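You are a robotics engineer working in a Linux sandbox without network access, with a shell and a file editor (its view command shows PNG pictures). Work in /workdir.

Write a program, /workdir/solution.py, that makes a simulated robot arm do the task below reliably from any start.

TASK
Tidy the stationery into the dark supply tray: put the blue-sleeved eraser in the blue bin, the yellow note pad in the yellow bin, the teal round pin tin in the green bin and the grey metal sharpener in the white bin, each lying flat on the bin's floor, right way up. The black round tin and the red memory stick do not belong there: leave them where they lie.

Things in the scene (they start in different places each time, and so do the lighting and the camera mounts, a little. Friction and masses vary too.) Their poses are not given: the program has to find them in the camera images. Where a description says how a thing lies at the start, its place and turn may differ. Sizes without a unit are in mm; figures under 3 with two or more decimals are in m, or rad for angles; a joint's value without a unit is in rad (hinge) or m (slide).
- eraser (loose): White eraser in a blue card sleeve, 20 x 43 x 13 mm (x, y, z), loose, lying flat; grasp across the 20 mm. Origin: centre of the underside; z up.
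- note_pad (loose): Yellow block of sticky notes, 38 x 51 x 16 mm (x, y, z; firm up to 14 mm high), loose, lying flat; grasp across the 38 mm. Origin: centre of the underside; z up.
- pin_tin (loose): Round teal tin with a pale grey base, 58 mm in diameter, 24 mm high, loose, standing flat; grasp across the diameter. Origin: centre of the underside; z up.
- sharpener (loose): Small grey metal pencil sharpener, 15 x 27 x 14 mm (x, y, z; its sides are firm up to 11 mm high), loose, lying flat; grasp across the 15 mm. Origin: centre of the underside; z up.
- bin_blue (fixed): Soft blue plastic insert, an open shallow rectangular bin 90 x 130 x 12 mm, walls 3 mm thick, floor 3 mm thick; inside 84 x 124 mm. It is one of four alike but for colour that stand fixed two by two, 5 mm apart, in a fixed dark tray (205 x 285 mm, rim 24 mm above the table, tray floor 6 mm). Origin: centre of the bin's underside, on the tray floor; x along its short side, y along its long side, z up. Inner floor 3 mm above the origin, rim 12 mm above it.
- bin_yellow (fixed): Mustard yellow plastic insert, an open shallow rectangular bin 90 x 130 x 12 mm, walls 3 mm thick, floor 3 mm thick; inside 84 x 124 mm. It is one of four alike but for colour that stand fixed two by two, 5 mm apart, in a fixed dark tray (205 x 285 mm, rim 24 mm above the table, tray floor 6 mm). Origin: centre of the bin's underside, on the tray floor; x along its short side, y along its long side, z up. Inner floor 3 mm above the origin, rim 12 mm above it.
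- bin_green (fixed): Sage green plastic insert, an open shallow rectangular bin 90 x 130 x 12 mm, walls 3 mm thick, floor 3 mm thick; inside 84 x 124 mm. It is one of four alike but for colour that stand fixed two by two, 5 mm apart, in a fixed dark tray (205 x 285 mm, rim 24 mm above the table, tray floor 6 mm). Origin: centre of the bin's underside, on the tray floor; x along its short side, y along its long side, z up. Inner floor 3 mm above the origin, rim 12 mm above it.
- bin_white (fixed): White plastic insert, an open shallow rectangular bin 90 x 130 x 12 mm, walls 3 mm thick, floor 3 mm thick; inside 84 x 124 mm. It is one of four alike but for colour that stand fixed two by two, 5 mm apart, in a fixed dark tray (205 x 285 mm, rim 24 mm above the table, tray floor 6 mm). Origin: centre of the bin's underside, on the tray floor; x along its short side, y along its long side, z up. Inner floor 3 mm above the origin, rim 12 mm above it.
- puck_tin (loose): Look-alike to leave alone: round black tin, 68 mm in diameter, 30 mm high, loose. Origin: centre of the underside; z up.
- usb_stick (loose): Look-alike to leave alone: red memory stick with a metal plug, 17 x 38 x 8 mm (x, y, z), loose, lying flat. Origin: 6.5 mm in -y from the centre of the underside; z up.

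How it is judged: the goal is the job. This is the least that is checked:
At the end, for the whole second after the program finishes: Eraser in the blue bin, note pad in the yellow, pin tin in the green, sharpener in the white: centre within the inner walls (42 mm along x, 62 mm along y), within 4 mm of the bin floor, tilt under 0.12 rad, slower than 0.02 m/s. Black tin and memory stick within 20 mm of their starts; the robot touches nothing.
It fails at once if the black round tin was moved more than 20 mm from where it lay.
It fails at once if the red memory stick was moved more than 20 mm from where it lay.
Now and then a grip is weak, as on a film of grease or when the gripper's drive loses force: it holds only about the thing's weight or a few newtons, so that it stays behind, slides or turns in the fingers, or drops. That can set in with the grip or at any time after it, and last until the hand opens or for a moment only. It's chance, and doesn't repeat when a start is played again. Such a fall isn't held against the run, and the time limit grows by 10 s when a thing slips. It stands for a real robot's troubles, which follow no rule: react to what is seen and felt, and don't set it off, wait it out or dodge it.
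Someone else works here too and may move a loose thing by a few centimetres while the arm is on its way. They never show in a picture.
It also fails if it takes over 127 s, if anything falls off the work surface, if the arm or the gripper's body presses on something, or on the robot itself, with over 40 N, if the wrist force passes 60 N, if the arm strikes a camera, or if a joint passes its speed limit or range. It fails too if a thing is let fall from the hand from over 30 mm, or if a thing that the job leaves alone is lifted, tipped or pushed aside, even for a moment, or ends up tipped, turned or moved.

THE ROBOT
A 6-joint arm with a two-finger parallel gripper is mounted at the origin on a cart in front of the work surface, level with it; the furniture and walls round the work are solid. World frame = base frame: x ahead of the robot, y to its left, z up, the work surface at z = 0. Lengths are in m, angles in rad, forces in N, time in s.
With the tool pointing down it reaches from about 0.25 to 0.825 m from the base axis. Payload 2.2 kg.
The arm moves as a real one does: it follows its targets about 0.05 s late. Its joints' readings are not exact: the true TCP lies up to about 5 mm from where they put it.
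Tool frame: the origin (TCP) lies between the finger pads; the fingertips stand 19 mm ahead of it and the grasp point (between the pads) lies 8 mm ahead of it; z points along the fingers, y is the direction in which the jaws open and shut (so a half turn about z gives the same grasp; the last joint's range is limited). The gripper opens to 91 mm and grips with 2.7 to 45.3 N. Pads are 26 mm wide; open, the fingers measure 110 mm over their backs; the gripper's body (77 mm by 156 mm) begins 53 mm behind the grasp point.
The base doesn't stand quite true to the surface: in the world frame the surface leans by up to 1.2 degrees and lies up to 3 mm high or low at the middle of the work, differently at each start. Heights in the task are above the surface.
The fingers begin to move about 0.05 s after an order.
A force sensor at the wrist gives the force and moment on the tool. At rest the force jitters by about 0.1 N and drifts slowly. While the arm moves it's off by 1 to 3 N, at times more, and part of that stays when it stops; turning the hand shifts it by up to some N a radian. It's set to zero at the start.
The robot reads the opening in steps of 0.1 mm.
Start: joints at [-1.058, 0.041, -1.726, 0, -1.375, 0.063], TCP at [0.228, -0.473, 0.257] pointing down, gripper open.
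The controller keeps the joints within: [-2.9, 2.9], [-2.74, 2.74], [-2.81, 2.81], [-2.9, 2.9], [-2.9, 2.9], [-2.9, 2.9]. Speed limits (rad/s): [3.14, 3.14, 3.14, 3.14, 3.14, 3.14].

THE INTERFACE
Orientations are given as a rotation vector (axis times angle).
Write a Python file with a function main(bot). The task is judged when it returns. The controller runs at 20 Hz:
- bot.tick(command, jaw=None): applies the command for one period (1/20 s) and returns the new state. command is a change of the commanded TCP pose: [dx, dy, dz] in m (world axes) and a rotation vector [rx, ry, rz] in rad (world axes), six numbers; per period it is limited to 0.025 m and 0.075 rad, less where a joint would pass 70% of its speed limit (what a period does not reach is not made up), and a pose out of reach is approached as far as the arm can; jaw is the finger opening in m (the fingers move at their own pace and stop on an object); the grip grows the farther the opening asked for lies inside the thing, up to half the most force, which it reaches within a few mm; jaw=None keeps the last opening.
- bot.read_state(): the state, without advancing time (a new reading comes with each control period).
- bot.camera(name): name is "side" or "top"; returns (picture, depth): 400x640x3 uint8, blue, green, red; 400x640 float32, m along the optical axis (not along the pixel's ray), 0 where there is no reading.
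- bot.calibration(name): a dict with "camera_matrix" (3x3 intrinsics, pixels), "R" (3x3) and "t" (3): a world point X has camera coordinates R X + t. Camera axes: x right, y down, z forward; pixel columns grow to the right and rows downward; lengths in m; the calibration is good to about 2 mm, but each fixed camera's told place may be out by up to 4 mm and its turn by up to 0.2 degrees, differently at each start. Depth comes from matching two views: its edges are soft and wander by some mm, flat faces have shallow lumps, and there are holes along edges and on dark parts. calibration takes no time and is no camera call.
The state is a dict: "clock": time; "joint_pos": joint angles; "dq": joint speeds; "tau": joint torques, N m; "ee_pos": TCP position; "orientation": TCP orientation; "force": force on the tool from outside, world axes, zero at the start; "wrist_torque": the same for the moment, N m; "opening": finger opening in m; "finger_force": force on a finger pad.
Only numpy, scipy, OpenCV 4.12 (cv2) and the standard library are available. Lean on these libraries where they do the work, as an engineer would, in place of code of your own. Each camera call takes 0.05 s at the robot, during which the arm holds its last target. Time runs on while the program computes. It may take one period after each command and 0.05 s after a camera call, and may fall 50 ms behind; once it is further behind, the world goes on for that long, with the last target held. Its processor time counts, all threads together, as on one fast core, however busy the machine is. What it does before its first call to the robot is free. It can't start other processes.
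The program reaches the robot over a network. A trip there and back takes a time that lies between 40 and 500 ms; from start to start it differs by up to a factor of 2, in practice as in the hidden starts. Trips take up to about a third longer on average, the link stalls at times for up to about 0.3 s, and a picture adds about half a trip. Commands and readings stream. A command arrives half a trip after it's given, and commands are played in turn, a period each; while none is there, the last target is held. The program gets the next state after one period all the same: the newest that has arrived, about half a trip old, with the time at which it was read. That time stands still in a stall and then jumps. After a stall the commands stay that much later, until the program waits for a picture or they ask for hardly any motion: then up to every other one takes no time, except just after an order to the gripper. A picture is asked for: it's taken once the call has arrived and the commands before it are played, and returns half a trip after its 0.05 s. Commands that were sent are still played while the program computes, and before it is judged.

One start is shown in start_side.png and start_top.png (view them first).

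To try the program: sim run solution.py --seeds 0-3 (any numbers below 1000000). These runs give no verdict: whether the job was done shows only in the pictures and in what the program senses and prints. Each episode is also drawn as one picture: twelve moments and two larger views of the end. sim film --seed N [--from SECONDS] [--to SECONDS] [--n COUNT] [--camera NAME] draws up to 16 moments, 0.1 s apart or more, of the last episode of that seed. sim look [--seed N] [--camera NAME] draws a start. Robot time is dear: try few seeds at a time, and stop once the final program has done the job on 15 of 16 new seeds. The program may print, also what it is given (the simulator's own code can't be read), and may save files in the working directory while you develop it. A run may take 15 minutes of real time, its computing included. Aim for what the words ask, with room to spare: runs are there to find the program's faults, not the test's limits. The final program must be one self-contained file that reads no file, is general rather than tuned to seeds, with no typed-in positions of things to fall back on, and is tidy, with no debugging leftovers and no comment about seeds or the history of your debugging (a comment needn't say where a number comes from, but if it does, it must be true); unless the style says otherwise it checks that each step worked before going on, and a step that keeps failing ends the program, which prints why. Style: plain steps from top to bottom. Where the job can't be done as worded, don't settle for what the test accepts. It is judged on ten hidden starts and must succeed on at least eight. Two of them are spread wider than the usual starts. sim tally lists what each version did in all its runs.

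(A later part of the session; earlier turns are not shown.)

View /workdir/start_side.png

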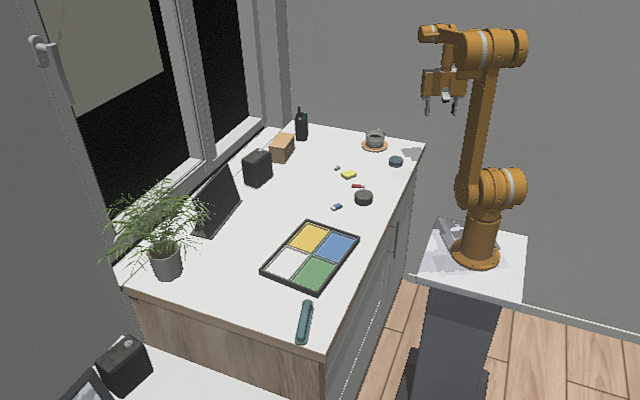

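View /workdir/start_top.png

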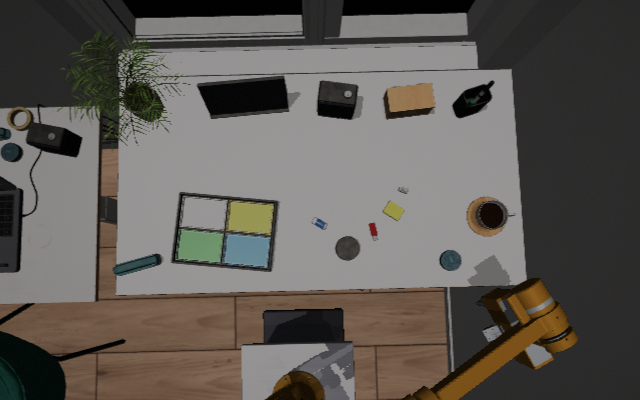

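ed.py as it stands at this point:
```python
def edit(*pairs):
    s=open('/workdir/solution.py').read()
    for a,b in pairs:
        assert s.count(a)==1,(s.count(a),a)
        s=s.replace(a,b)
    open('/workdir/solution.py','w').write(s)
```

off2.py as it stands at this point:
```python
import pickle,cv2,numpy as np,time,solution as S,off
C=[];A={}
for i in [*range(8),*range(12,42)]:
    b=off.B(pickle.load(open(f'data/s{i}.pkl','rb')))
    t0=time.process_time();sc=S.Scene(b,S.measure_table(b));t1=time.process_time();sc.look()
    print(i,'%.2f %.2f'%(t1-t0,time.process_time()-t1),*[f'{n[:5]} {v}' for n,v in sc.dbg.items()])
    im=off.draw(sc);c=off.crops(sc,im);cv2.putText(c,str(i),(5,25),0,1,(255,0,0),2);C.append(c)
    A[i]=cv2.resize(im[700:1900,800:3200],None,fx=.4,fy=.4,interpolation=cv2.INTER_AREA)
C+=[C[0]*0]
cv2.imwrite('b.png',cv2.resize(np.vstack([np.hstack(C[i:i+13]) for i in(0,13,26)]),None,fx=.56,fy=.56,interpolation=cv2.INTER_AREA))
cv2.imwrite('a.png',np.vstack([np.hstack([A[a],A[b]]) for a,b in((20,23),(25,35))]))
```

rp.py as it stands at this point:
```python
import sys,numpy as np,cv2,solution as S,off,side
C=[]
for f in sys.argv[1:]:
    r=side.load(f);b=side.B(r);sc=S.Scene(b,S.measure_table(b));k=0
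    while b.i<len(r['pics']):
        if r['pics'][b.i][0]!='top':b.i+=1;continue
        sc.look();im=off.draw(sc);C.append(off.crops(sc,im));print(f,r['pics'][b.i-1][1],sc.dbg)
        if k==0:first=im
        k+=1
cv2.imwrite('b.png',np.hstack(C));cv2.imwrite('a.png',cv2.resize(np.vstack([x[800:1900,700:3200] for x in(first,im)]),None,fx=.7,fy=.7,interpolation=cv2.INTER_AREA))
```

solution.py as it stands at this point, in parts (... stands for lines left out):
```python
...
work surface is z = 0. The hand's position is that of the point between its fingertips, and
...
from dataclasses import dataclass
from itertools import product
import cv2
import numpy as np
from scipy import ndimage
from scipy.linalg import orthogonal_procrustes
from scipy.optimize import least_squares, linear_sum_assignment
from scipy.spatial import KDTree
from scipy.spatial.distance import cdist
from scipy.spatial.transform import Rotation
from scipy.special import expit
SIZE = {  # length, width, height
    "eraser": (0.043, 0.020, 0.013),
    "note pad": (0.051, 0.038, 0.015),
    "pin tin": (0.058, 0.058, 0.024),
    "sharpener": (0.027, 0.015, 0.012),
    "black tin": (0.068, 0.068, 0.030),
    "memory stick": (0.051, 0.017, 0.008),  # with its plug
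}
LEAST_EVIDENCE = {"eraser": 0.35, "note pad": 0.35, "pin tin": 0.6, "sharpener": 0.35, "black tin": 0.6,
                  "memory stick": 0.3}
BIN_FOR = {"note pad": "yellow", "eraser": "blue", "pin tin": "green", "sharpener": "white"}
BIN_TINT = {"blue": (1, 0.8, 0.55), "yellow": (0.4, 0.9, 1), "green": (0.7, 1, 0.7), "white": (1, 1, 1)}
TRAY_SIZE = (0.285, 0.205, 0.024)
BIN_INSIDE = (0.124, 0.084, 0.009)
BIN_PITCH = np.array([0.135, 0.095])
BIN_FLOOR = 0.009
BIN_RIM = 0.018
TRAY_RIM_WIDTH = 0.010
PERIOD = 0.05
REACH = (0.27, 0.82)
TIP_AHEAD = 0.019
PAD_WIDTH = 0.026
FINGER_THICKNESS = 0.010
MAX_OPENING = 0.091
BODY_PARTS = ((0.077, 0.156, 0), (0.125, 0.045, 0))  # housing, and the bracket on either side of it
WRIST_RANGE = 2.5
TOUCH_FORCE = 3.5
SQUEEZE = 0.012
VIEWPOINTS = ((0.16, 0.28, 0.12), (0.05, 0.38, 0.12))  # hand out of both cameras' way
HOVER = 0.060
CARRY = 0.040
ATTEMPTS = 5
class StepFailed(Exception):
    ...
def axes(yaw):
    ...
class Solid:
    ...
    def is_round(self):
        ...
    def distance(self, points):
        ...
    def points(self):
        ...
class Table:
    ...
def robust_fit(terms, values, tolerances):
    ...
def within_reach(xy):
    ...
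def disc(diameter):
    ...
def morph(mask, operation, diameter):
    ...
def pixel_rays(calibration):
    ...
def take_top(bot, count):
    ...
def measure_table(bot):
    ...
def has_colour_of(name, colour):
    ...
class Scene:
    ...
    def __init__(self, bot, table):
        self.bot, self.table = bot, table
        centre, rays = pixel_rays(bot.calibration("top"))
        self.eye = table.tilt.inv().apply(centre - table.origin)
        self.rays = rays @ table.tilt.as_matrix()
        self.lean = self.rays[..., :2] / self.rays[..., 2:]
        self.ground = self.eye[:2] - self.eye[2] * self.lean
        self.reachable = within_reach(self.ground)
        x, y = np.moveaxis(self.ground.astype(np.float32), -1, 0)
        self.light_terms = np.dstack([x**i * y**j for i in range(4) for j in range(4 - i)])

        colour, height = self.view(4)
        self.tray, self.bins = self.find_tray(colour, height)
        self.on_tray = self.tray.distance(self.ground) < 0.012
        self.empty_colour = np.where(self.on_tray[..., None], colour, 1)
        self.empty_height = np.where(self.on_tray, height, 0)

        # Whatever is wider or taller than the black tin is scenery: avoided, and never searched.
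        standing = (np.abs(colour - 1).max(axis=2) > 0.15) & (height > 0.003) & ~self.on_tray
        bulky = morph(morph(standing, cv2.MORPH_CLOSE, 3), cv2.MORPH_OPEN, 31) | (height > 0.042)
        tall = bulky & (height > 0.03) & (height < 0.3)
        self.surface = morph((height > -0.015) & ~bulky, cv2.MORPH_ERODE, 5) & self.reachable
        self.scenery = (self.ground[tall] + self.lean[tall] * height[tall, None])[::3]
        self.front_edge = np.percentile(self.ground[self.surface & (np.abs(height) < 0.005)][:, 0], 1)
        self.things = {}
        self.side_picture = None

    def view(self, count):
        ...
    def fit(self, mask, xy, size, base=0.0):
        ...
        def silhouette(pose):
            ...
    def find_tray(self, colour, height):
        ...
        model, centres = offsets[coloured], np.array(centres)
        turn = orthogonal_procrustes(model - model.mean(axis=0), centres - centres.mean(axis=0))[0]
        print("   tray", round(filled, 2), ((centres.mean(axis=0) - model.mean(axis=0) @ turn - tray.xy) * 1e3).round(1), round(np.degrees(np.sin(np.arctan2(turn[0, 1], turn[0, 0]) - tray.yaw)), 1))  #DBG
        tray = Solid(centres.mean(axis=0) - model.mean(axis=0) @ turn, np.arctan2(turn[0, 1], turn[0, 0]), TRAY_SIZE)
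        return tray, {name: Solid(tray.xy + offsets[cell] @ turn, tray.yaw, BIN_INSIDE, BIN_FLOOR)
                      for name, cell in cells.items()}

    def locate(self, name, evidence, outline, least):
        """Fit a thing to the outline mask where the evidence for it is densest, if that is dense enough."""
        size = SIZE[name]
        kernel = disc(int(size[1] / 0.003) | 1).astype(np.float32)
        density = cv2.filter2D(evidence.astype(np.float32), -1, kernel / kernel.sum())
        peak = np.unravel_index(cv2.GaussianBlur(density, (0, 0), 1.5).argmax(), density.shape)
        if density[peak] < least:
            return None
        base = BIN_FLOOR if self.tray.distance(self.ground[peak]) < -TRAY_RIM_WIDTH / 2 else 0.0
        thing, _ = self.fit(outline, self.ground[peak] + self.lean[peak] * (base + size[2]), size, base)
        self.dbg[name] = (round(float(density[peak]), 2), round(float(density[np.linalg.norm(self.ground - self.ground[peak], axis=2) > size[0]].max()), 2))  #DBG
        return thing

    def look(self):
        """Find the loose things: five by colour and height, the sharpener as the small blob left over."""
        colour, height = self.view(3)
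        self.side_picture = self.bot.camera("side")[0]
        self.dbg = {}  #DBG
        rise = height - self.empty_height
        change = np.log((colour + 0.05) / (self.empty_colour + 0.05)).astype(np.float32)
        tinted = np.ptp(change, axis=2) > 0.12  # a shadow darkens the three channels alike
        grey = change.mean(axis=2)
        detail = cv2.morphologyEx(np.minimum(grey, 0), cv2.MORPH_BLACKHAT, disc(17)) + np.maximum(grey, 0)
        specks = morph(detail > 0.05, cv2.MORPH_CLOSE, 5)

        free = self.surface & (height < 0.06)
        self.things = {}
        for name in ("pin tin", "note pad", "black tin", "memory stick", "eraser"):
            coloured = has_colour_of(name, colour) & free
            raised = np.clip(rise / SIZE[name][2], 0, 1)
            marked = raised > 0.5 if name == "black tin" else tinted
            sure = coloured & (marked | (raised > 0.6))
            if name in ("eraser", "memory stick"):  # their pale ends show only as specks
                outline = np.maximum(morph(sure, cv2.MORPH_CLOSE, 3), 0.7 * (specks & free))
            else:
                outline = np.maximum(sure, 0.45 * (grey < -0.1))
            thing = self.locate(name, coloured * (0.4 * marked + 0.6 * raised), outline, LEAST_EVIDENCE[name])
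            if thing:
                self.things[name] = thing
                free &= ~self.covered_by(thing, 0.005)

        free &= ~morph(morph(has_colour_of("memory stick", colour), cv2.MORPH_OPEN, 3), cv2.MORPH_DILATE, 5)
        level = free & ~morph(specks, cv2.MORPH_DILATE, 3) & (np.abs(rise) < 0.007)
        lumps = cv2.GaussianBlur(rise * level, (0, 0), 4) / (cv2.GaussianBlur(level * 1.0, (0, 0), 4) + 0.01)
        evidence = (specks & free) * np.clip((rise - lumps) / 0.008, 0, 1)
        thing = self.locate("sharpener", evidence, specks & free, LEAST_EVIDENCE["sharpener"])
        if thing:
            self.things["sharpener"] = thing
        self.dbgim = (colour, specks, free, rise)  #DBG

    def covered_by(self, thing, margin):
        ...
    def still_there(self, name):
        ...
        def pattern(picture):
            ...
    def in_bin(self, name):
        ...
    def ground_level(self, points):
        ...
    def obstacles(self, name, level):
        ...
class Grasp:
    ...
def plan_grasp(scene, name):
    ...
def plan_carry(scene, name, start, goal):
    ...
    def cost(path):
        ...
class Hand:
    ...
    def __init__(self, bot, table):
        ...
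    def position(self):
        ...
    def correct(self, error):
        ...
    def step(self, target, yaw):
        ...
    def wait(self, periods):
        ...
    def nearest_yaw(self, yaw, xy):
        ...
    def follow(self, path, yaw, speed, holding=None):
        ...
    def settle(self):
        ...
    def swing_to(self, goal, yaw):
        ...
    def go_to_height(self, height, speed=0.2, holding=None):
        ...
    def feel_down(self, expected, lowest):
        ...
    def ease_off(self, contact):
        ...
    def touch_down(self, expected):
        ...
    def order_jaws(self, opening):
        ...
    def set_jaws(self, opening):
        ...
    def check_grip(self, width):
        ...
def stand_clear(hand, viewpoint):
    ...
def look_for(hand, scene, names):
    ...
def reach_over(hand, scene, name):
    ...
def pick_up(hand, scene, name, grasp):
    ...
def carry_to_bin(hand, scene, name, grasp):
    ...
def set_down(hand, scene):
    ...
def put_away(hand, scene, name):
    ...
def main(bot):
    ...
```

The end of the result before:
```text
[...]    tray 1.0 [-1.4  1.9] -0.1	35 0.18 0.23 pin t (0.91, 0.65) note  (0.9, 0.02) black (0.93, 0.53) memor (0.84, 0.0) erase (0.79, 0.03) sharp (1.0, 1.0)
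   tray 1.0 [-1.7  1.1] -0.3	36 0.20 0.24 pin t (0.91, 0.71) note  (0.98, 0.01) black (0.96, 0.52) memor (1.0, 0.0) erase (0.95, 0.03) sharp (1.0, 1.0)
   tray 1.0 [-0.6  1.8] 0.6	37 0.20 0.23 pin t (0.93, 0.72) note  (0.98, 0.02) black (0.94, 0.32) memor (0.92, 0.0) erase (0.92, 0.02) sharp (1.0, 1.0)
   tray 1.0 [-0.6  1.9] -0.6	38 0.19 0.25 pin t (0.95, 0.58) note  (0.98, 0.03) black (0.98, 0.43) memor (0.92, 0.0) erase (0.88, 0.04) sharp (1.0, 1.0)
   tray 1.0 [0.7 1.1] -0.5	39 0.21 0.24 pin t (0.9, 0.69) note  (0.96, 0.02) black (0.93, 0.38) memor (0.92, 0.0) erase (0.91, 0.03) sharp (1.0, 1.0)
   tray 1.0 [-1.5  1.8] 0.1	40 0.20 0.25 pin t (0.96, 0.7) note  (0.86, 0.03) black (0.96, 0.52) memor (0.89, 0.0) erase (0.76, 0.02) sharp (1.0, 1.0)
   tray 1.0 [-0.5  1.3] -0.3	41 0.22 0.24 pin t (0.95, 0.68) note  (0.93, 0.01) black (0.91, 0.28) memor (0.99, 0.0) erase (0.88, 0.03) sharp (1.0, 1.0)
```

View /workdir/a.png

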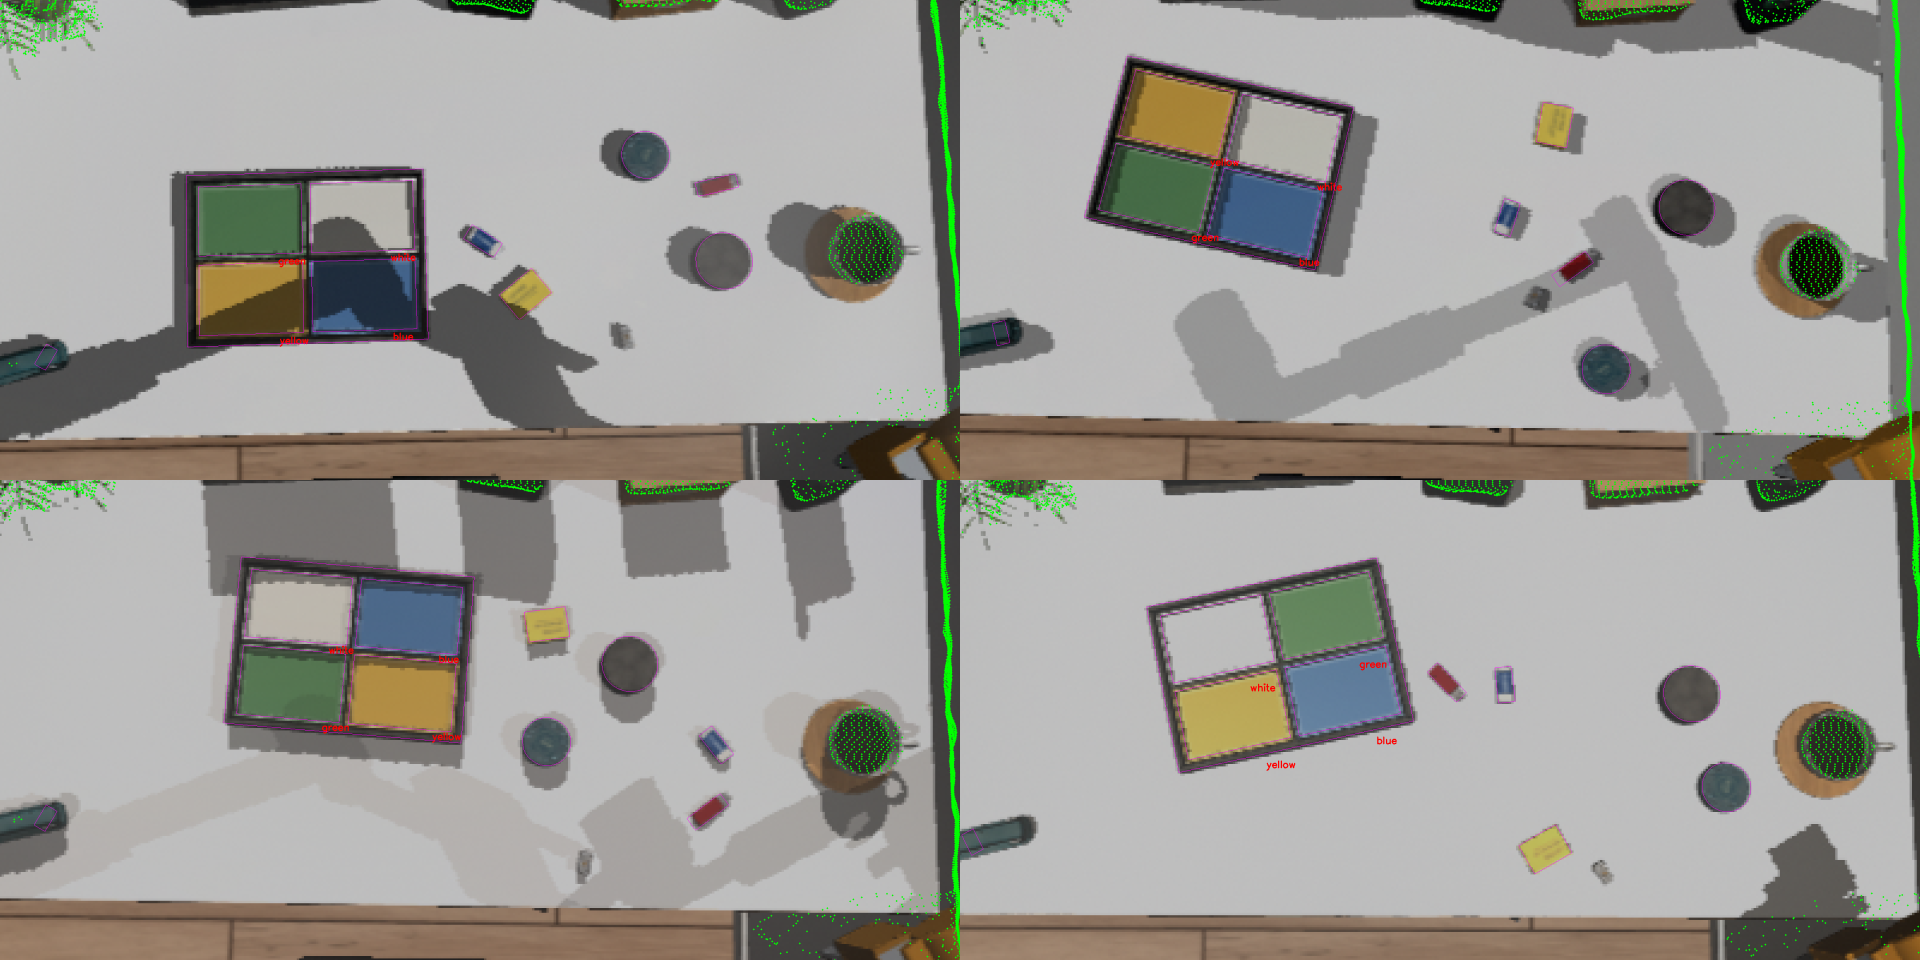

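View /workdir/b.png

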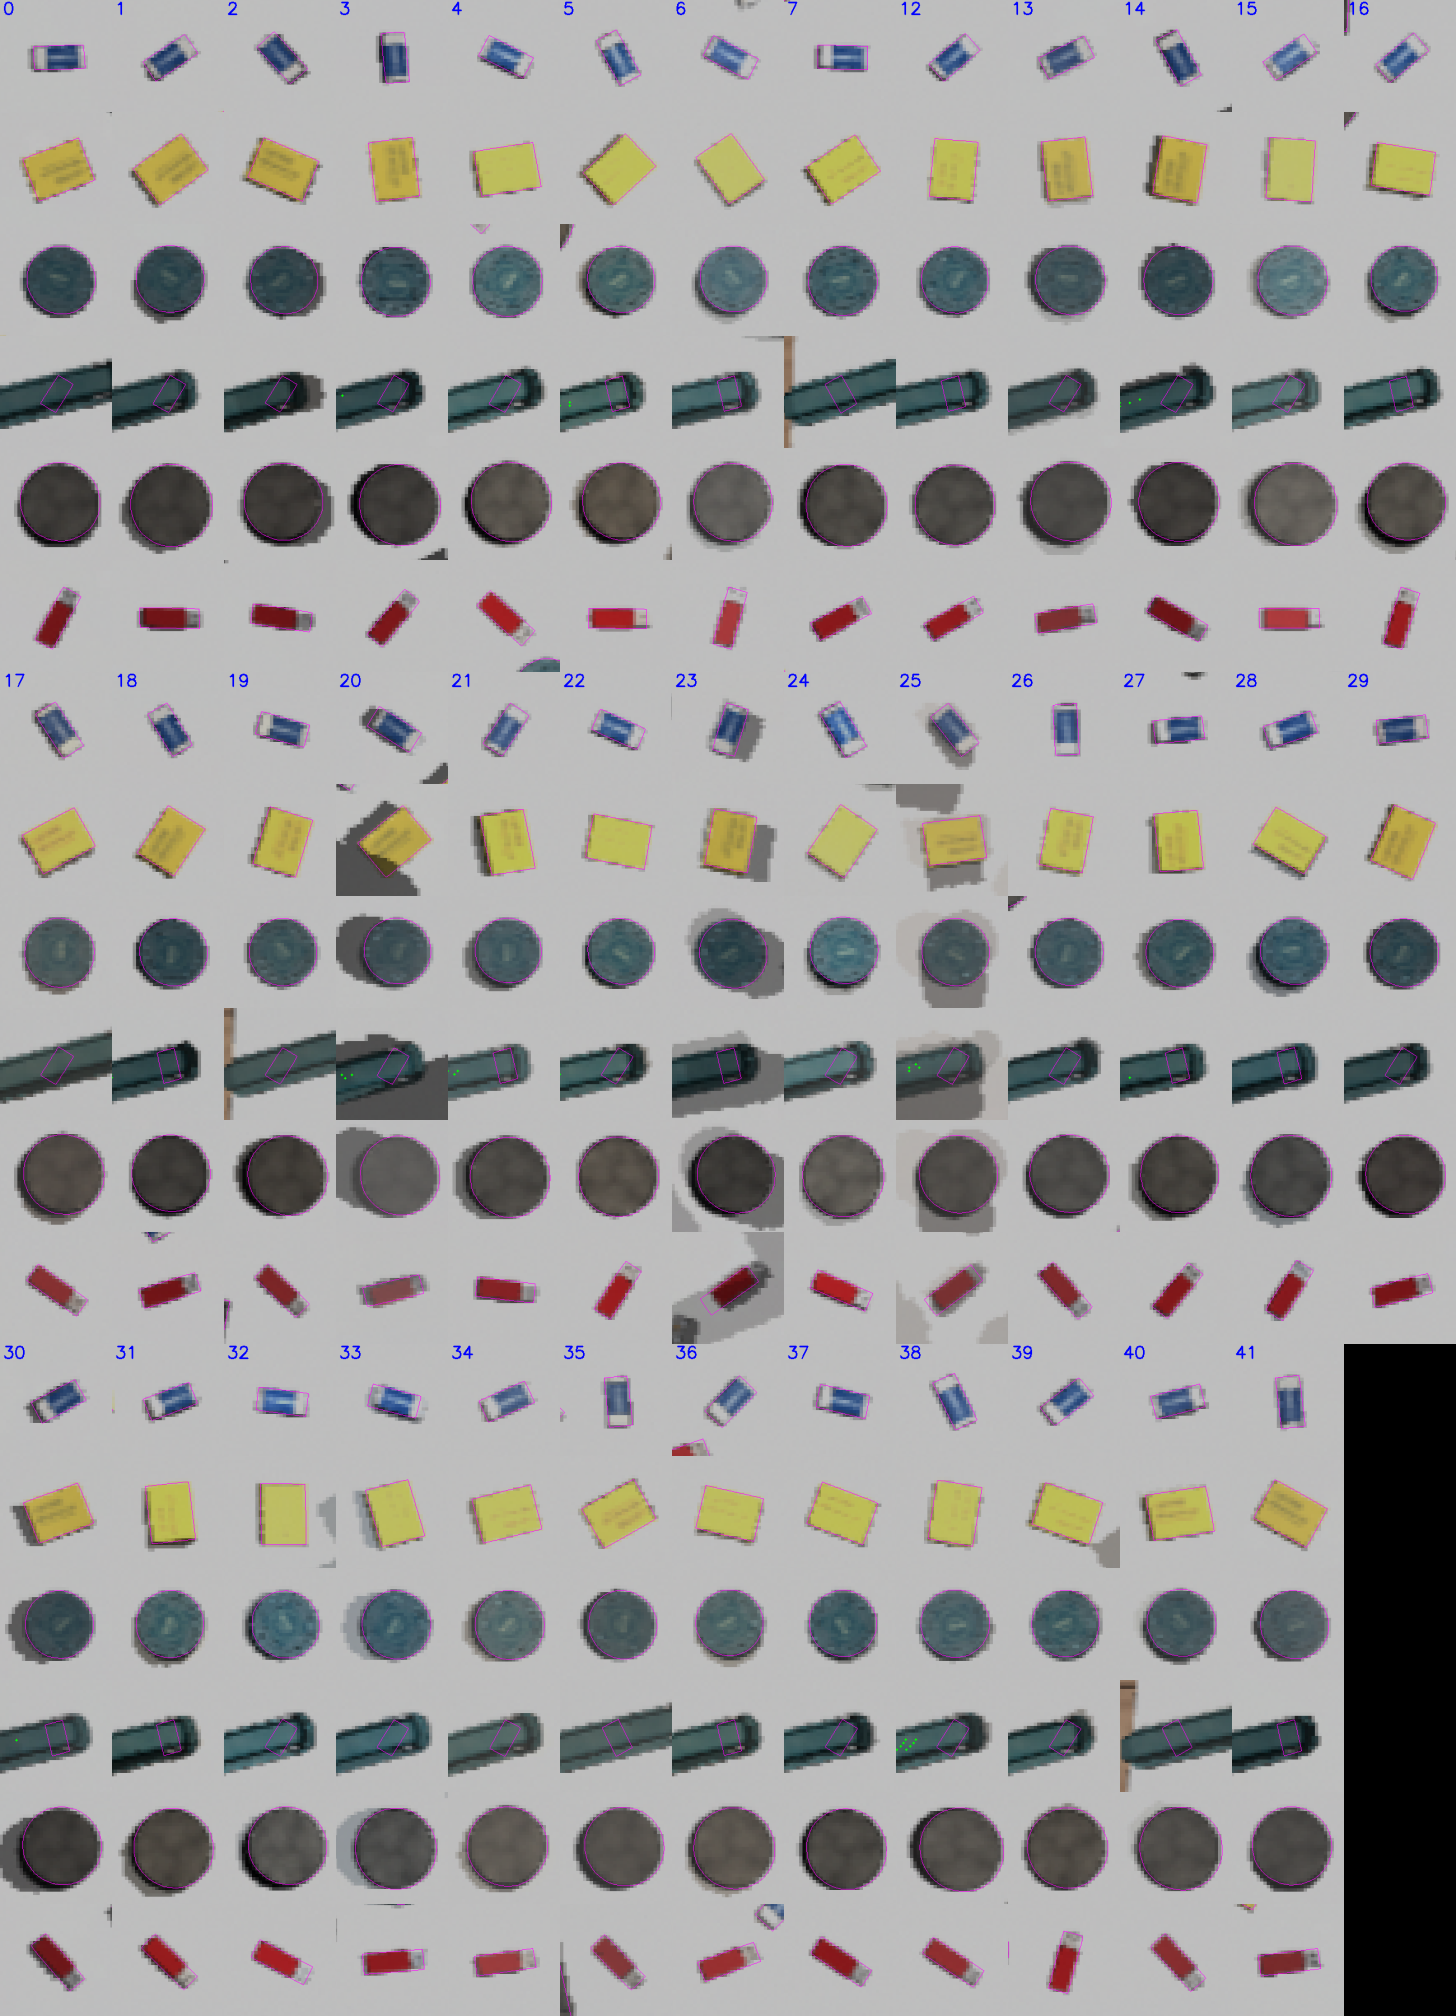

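```bash
cd /workdir; python3 - <<'E'
from ed import edit
s=open('solution.py').read()
def between(a,b): 
    i=s.index(a);return s[i:s.index(b,i)]
edit(
(between("        # Whatever is wider","        self.front_edge"),'''        bulky = self.find_scenery(colour, height)
        tall = bulky & (height > 0.03) & (height < 0.3)
        self.scenery = (self.ground[tall] + self.lean[tall] * height[tall, None])[::3]
        self.surface = morph((height > -0.015) & ~bulky, cv2.MORPH_ERODE, 5) & self.reachable
'''),
("    def locate(",'''    def find_scenery(self, colour, height):
        """Mask of whatever is longer or taller than the black tin: it is avoided, and never searched."""
        bulky = height > 0.042
        labels, _ = ndimage.label((height > 0.026) & ~self.on_tray)
        for label, box in enumerate(ndimage.find_objects(labels), 1):
            if np.ptp(self.ground[box], axis=(0, 1)).max() > 0.1 or bulky[box].any():
                bulky[box] |= labels[box] == label
        skirt = ((height > 0.01) | (colour.min(axis=2) < 0.75 * colour.max(axis=2))) & ~self.on_tray
        return ndimage.binary_dilation(bulky, iterations=14, mask=skirt)

    def locate('''),
(between("        free &= ~morph(morph(has_colour_of","        level ="),'''        free &= ~morph(morph(has_colour_of("memory stick", colour), cv2.MORPH_OPEN, 3), cv2.MORPH_DILATE, 13)
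        free &= ~morph(rise > 0.021, cv2.MORPH_DILATE, 9)
'''),
("        evidence = (specks & free) * np","        pale = colour.min(axis=2) > 0.7 * colour.max(axis=2)\n        evidence = (specks & free & morph(pale, cv2.MORPH_CLOSE, 5)) * np"),
)
E
OMP_NUM_THREADS=1 OPENBLAS_NUM_THREADS=1 python3 off2.py | grep -v tray; cp b.png c.png;  python3 rp.py 0.03935 0.02939 0.03081| grep -v tray
```

View /workdir/c.png

View /workdir/b.png

```text
0 0.26 0.29 pin t (0.95, 0.01) note  (0.94, 0.02) black (0.97, 0.02) memor (0.88, 0.0) erase (0.82, 0.03) sharp (0.95, 0.02)
1 0.27 0.26 pin t (0.9, 0.0) note  (0.98, 0.01) black (0.95, 0.02) memor (0.99, 0.0) erase (0.81, 0.04) sharp (0.99, 0.05)
2 0.26 0.27 pin t (0.86, 0.0) note  (0.99, 0.02) black (0.93, 0.03) memor (1.0, 0.0) erase (0.97, 0.04) sharp (0.75, 0.18)
3 0.24 0.27 pin t (0.97, 0.0) note  (0.99, 0.01) black (0.96, 0.02) memor (0.91, 0.0) erase (0.93, 0.03) sharp (0.9, 0.03)
4 0.23 0.26 pin t (0.96, 0.01) note  (0.97, 0.03) black (0.91, 0.01) memor (0.93, 0.0) erase (0.91, 0.02) sharp (0.95, 0.05)
5 0.21 0.26 pin t (0.95, 0.0) note  (0.97, 0.01) black (0.95, 0.03) memor (0.57, 0.0) erase (0.96, 0.02) sharp (0.93, 0.06)
6 0.23 0.28 pin t (0.89, 0.01) note  (0.96, 0.02) black (0.92, 0.01) memor (0.99, 0.0) erase (0.92, 0.05) sharp (0.92, 0.08)
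7 0.27 0.27 pin t (0.96, 0.0) note  (0.95, 0.03) black (0.94, 0.01) memor (0.99, 0.0) erase (0.87, 0.03) sharp (0.84, 0.15)
12 0.23 0.27 pin t (0.96, 0.0) note  (0.95, 0.01) black (0.92, 0.02) memor (0.99, 0.0) erase (0.94, 0.04) sharp (0.97, 0.12)
13 0.24 0.27 pin t (0.94, 0.0) note  (0.9, 0.02) black (0.95, 0.02) memor (0.99, 0.0) erase (0.84, 0.04) sharp (0.98, 0.06)
14 0.25 0.26 pin t (0.9, 0.0) note  (0.93, 0.03) black (0.96, 0.03) memor (0.98, 0.0) erase (0.84, 0.02) sharp (0.88, 0.42)
15 0.22 0.27 pin t (0.94, 0.01) note  (0.92, 0.01) black (0.98, 0.01) memor (1.0, 0.0) erase (0.82, 0.01) sharp (0.92, 0.11)
16 0.24 0.27 pin t (0.96, 0.01) note  (0.97, 0.01) black (0.91, 0.02) memor (0.96, 0.0) erase (0.94, 0.04) sharp (0.91, 0.03)
17 0.22 0.28 pin t (0.84, 0.0) note  (0.89, 0.02) black (0.9, 0.03) memor (0.95, 0.0) erase (0.88, 0.05) sharp (0.98, 0.02)
18 0.24 0.27 pin t (0.95, 0.0) note  (0.9, 0.01) black (0.92, 0.02) memor (0.95, 0.0) erase (0.82, 0.04) sharp (0.96, 0.39)
19 0.24 0.28 pin t (0.94, 0.0) note  (0.97, 0.03) black (0.95, 0.02) memor (0.85, 0.0) erase (0.9, 0.05) sharp (0.88, 0.1)
20 0.21 0.28 pin t (0.94, 0.01) note  (0.96, 0.01) black (0.95, 0.05) memor (0.66, 0.0) erase (0.93, 0.02) sharp (0.97, 0.8)
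21 0.24 0.27 pin t (0.9, 0.0) note  (0.97, 0.02) black (0.93, 0.02) memor (0.9, 0.0) erase (0.81, 0.03) sharp (0.91, 0.11)
22 0.26 0.27 pin t (0.93, 0.01) note  (0.99, 0.02) black (0.95, 0.02) memor (0.97, 0.0) erase (0.92, 0.02) sharp (0.97, 0.1)
23 0.23 0.27 pin t (0.94, 0.01) note  (0.95, 0.02) black (0.92, 0.06) memor (0.85, 0.0) erase (0.92, 0.04) sharp (0.99, 0.49)
24 0.22 0.27 pin t (0.96, 0.02) note  (0.97, 0.02) black (0.94, 0.02) memor (0.99, 0.0) erase (0.79, 0.01) sharp (0.93, 0.23)
25 0.22 0.28 pin t (0.94, 0.0) note  (0.96, 0.01) black (0.88, 0.05) memor (1.0, 0.0) erase (0.91, 0.02) sharp (1.0, 0.32)
26 0.23 0.27 pin t (0.95, 0.0) note  (0.88, 0.04) black (0.92, 0.02) memor (0.97, 0.0) erase (0.85, 0.03) sharp (0.94, 0.29)
27 0.23 0.27 pin t (0.92, 0.0) note  (0.94, 0.03) black (0.91, 0.02) memor (0.96, 0.0) erase (0.91, 0.02) sharp (0.95, 0.04)
28 0.22 0.25 pin t (0.96, 0.01) note  (0.9, 0.01) black (0.95, 0.02) memor (0.72, 0.0) erase (0.81, 0.02) sharp (0.89, 0.04)
29 0.22 0.26 pin t (0.94, 0.0) note  (0.97, 0.01) black (0.93, 0.03) memor (0.98, 0.0) erase (0.97, 0.03) sharp (0.95, 0.08)
30 0.21 0.26 pin t (0.93, 0.0) note  (0.91, 0.03) black (0.96, 0.02) memor (0.92, 0.0) erase (0.89, 0.03) sharp (0.96, 0.13)
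31 0.23 0.26 pin t (0.9, 0.01) note  (0.9, 0.03) black (0.94, 0.01) memor (0.74, 0.0) erase (0.85, 0.03) sharp (0.95, 0.12)
32 0.27 0.26 pin t (0.96, 0.02) note  (0.93, 0.01) black (0.95, 0.02) memor (0.84, 0.0) erase (0.82, 0.0) sharp (0.93, 0.36)
33 0.24 0.26 pin t (0.94, 0.0) note  (0.91, 0.02) black (0.93, 0.01) memor (1.0, 0.0) erase (0.86, 0.01) sharp (0.9, 0.23)
34 0.23 0.26 pin t (0.95, 0.01) note  (0.92, 0.02) black (0.88, 0.02) memor (1.0, 0.0) erase (0.78, 0.03) sharp (0.82, 0.14)
35 0.21 0.26 pin t (0.91, 0.0) note  (0.9, 0.02) black (0.93, 0.02) memor (0.84, 0.0) erase (0.79, 0.03) sharp (0.95, 0.28)
36 0.22 0.25 pin t (0.91, 0.0) note  (0.98, 0.01) black (0.96, 0.02) memor (1.0, 0.0) erase (0.95, 0.03) sharp (0.94, 0.08)
37 0.23 0.26 pin t (0.93, 0.01) note  (0.98, 0.02) black (0.94, 0.01) memor (0.92, 0.0) erase (0.92, 0.02) sharp (0.84, 0.03)
38 0.20 0.25 pin t (0.95, 0.0) note  (0.98, 0.03) black (0.98, 0.01) memor (0.92, 0.0) erase (0.88, 0.04) sharp (0.97, 0.15)
39 0.23 0.26 pin t (0.9, 0.0) note  (0.96, 0.02) black (0.93, 0.02) memor (0.92, 0.0) erase (0.91, 0.03) sharp (0.98, 0.33)
40 0.21 0.26 pin t (0.96, 0.0) note  (0.86, 0.03) black (0.96, 0.02) memor (0.89, 0.0) erase (0.76, 0.02) sharp (0.99, 0.2)
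41 0.23 0.26 pin t (0.95, 0.0) note  (0.93, 0.01) black (0.91, 0.02) memor (0.99, 0.0) erase (0.88, 0.03) sharp (0.91, 0.09)
0.03935 5.175 {'pin tin': (0.94, 0.01), 'note pad': (0.92, 0.04), 'black tin': (0.96, 0.05), 'memory stick': (0.95, 0.0), 'eraser': (0.87, 0.08), 'sharpener': (0.98, 0.22)}
0.03935 25.05 {'pin tin': (0.94, 0.0), 'note pad': (0.96, 0.06), 'black tin': (0.94, 0.04), 'memory stick': (0.98, 0.0), 'eraser': (0.85, 0.1), 'sharpener': (0.93, 0.23)}
0.03935 42.2917 {'pin tin': (0.9, 0.0), 'note pad': (0.91, 0.03), 'black tin': (0.94, 0.05), 'memory stick': (0.98, 0.0), 'eraser': (0.87, 0.1), 'sharpener': (0.96, 0.19)}
0.03935 56.0667 {'pin tin': (0.92, 0.0), 'note pad': (0.94, 0.03), 'black tin': (0.94, 0.05), 'memory stick': (0.97, 0.0), 'eraser': (0.81, 0.07), 'sharpener': (0.97, 0.24)}
0.03935 75.425 {'pin tin': (0.91, 0.0), 'note pad': (0.98, 0.06), 'black tin': (0.95, 0.06), 'memory stick': (0.97, 0.0), 'eraser': (0.85, 0.06), 'sharpener': (0.98, 0.16)}
0.03935 94.35 {'pin tin': (0.91, 0.01), 'note pad': (0.71, 0.06), 'black tin': (0.93, 0.04), 'memory stick': (1.0, 0.0), 'eraser': (0.85, 0.09), 'sharpener': (0.94, 0.21)}
0.02939 4.95 {'pin tin': (0.93, 0.01), 'note pad': (0.98, 0.05), 'black tin': (0.95, 0.03), 'memory stick': (0.75, 0.0), 'eraser': (0.97, 0.05), 'sharpener': (0.97, 0.03)}
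0.02939 24.7083 {'pin tin': (0.95, 0.01), 'note pad': (0.55, 0.05), 'black tin': (0.93, 0.01), 'memory stick': (0.73, 0.0), 'eraser': (0.98, 0.06), 'sharpener': (0.88, 0.04)}
0.02939 41.3917 {'pin tin': (0.94, 0.02), 'note pad': (0.57, 0.04), 'black tin': (0.92, 0.01), 'memory stick': (0.61, 0.0), 'eraser': (0.71, 0.02), 'sharpener': (0.98, 0.03)}
0.02939 57.725 {'pin tin': (0.95, 0.03), 'note pad': (0.5, 0.01), 'black tin': (0.92, 0.02), 'memory stick': (0.66, 0.0), 'eraser': (0.71, 0.05), 'sharpener': (0.89, 0.06)}
0.02939 76.4667 {'pin tin': (0.93, 0.03), 'note pad': (0.53, 0.05), 'black tin': (0.93, 0.01), 'memory stick': (0.65, 0.0), 'eraser': (0.69, 0.02), 'sharpener': (0.86, 0.01)}
0.03081 5.7167 {'pin tin': (0.93, 0.02), 'note pad': (0.98, 0.02), 'black tin': (0.97, 0.03), 'memory stick': (0.84, 0.0), 'eraser': (0.86, 0.01), 'sharpener': (0.7, 0.01)}
0.03081 24.925 {'pin tin': (0.94, 0.03), 'note pad': (0.65, 0.08), 'black tin': (0.96, 0.02), 'memory stick': (0.81, 0.0), 'eraser': (0.83, 0.0), 'sharpener': (0.65, 0.02)}
0.03081 42.3 {'pin tin': (0.91, 0.06), 'note pad': (0.63, 0.08), 'black tin': (0.96, 0.02), 'memory stick': (0.84, 0.0), 'eraser': (0.71, 0.0), 'sharpener': (0.72, 0.02)}
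0.03081 60.9417 {'pin tin': (0.9, 0.06), 'note pad': (0.65, 0.07), 'black tin': (0.96, 0.02), 'memory stick': (0.91, 0.0), 'eraser': (0.73, 0.0), 'sharpener': (0.85, 0.01)}
0.03081 66.9 {'pin tin': (0.91, 0.06), 'note pad': (0.63, 0.09), 'black tin': (0.95, 0.02), 'memory stick': (0.91, 0.0), 'eraser': (0.73, 0.0), 'sharpener': (0.77, 0.01)}
0.03081 84.2167 {'pin tin': (0.9, 0.07), 'note pad': (0.65, 0.05), 'black tin': (0.96, 0.02), 'memory stick': (0.81, 0.0), 'eraser': (0.75, 0.0), 'sharpener': (0.98, 0.03)}
```

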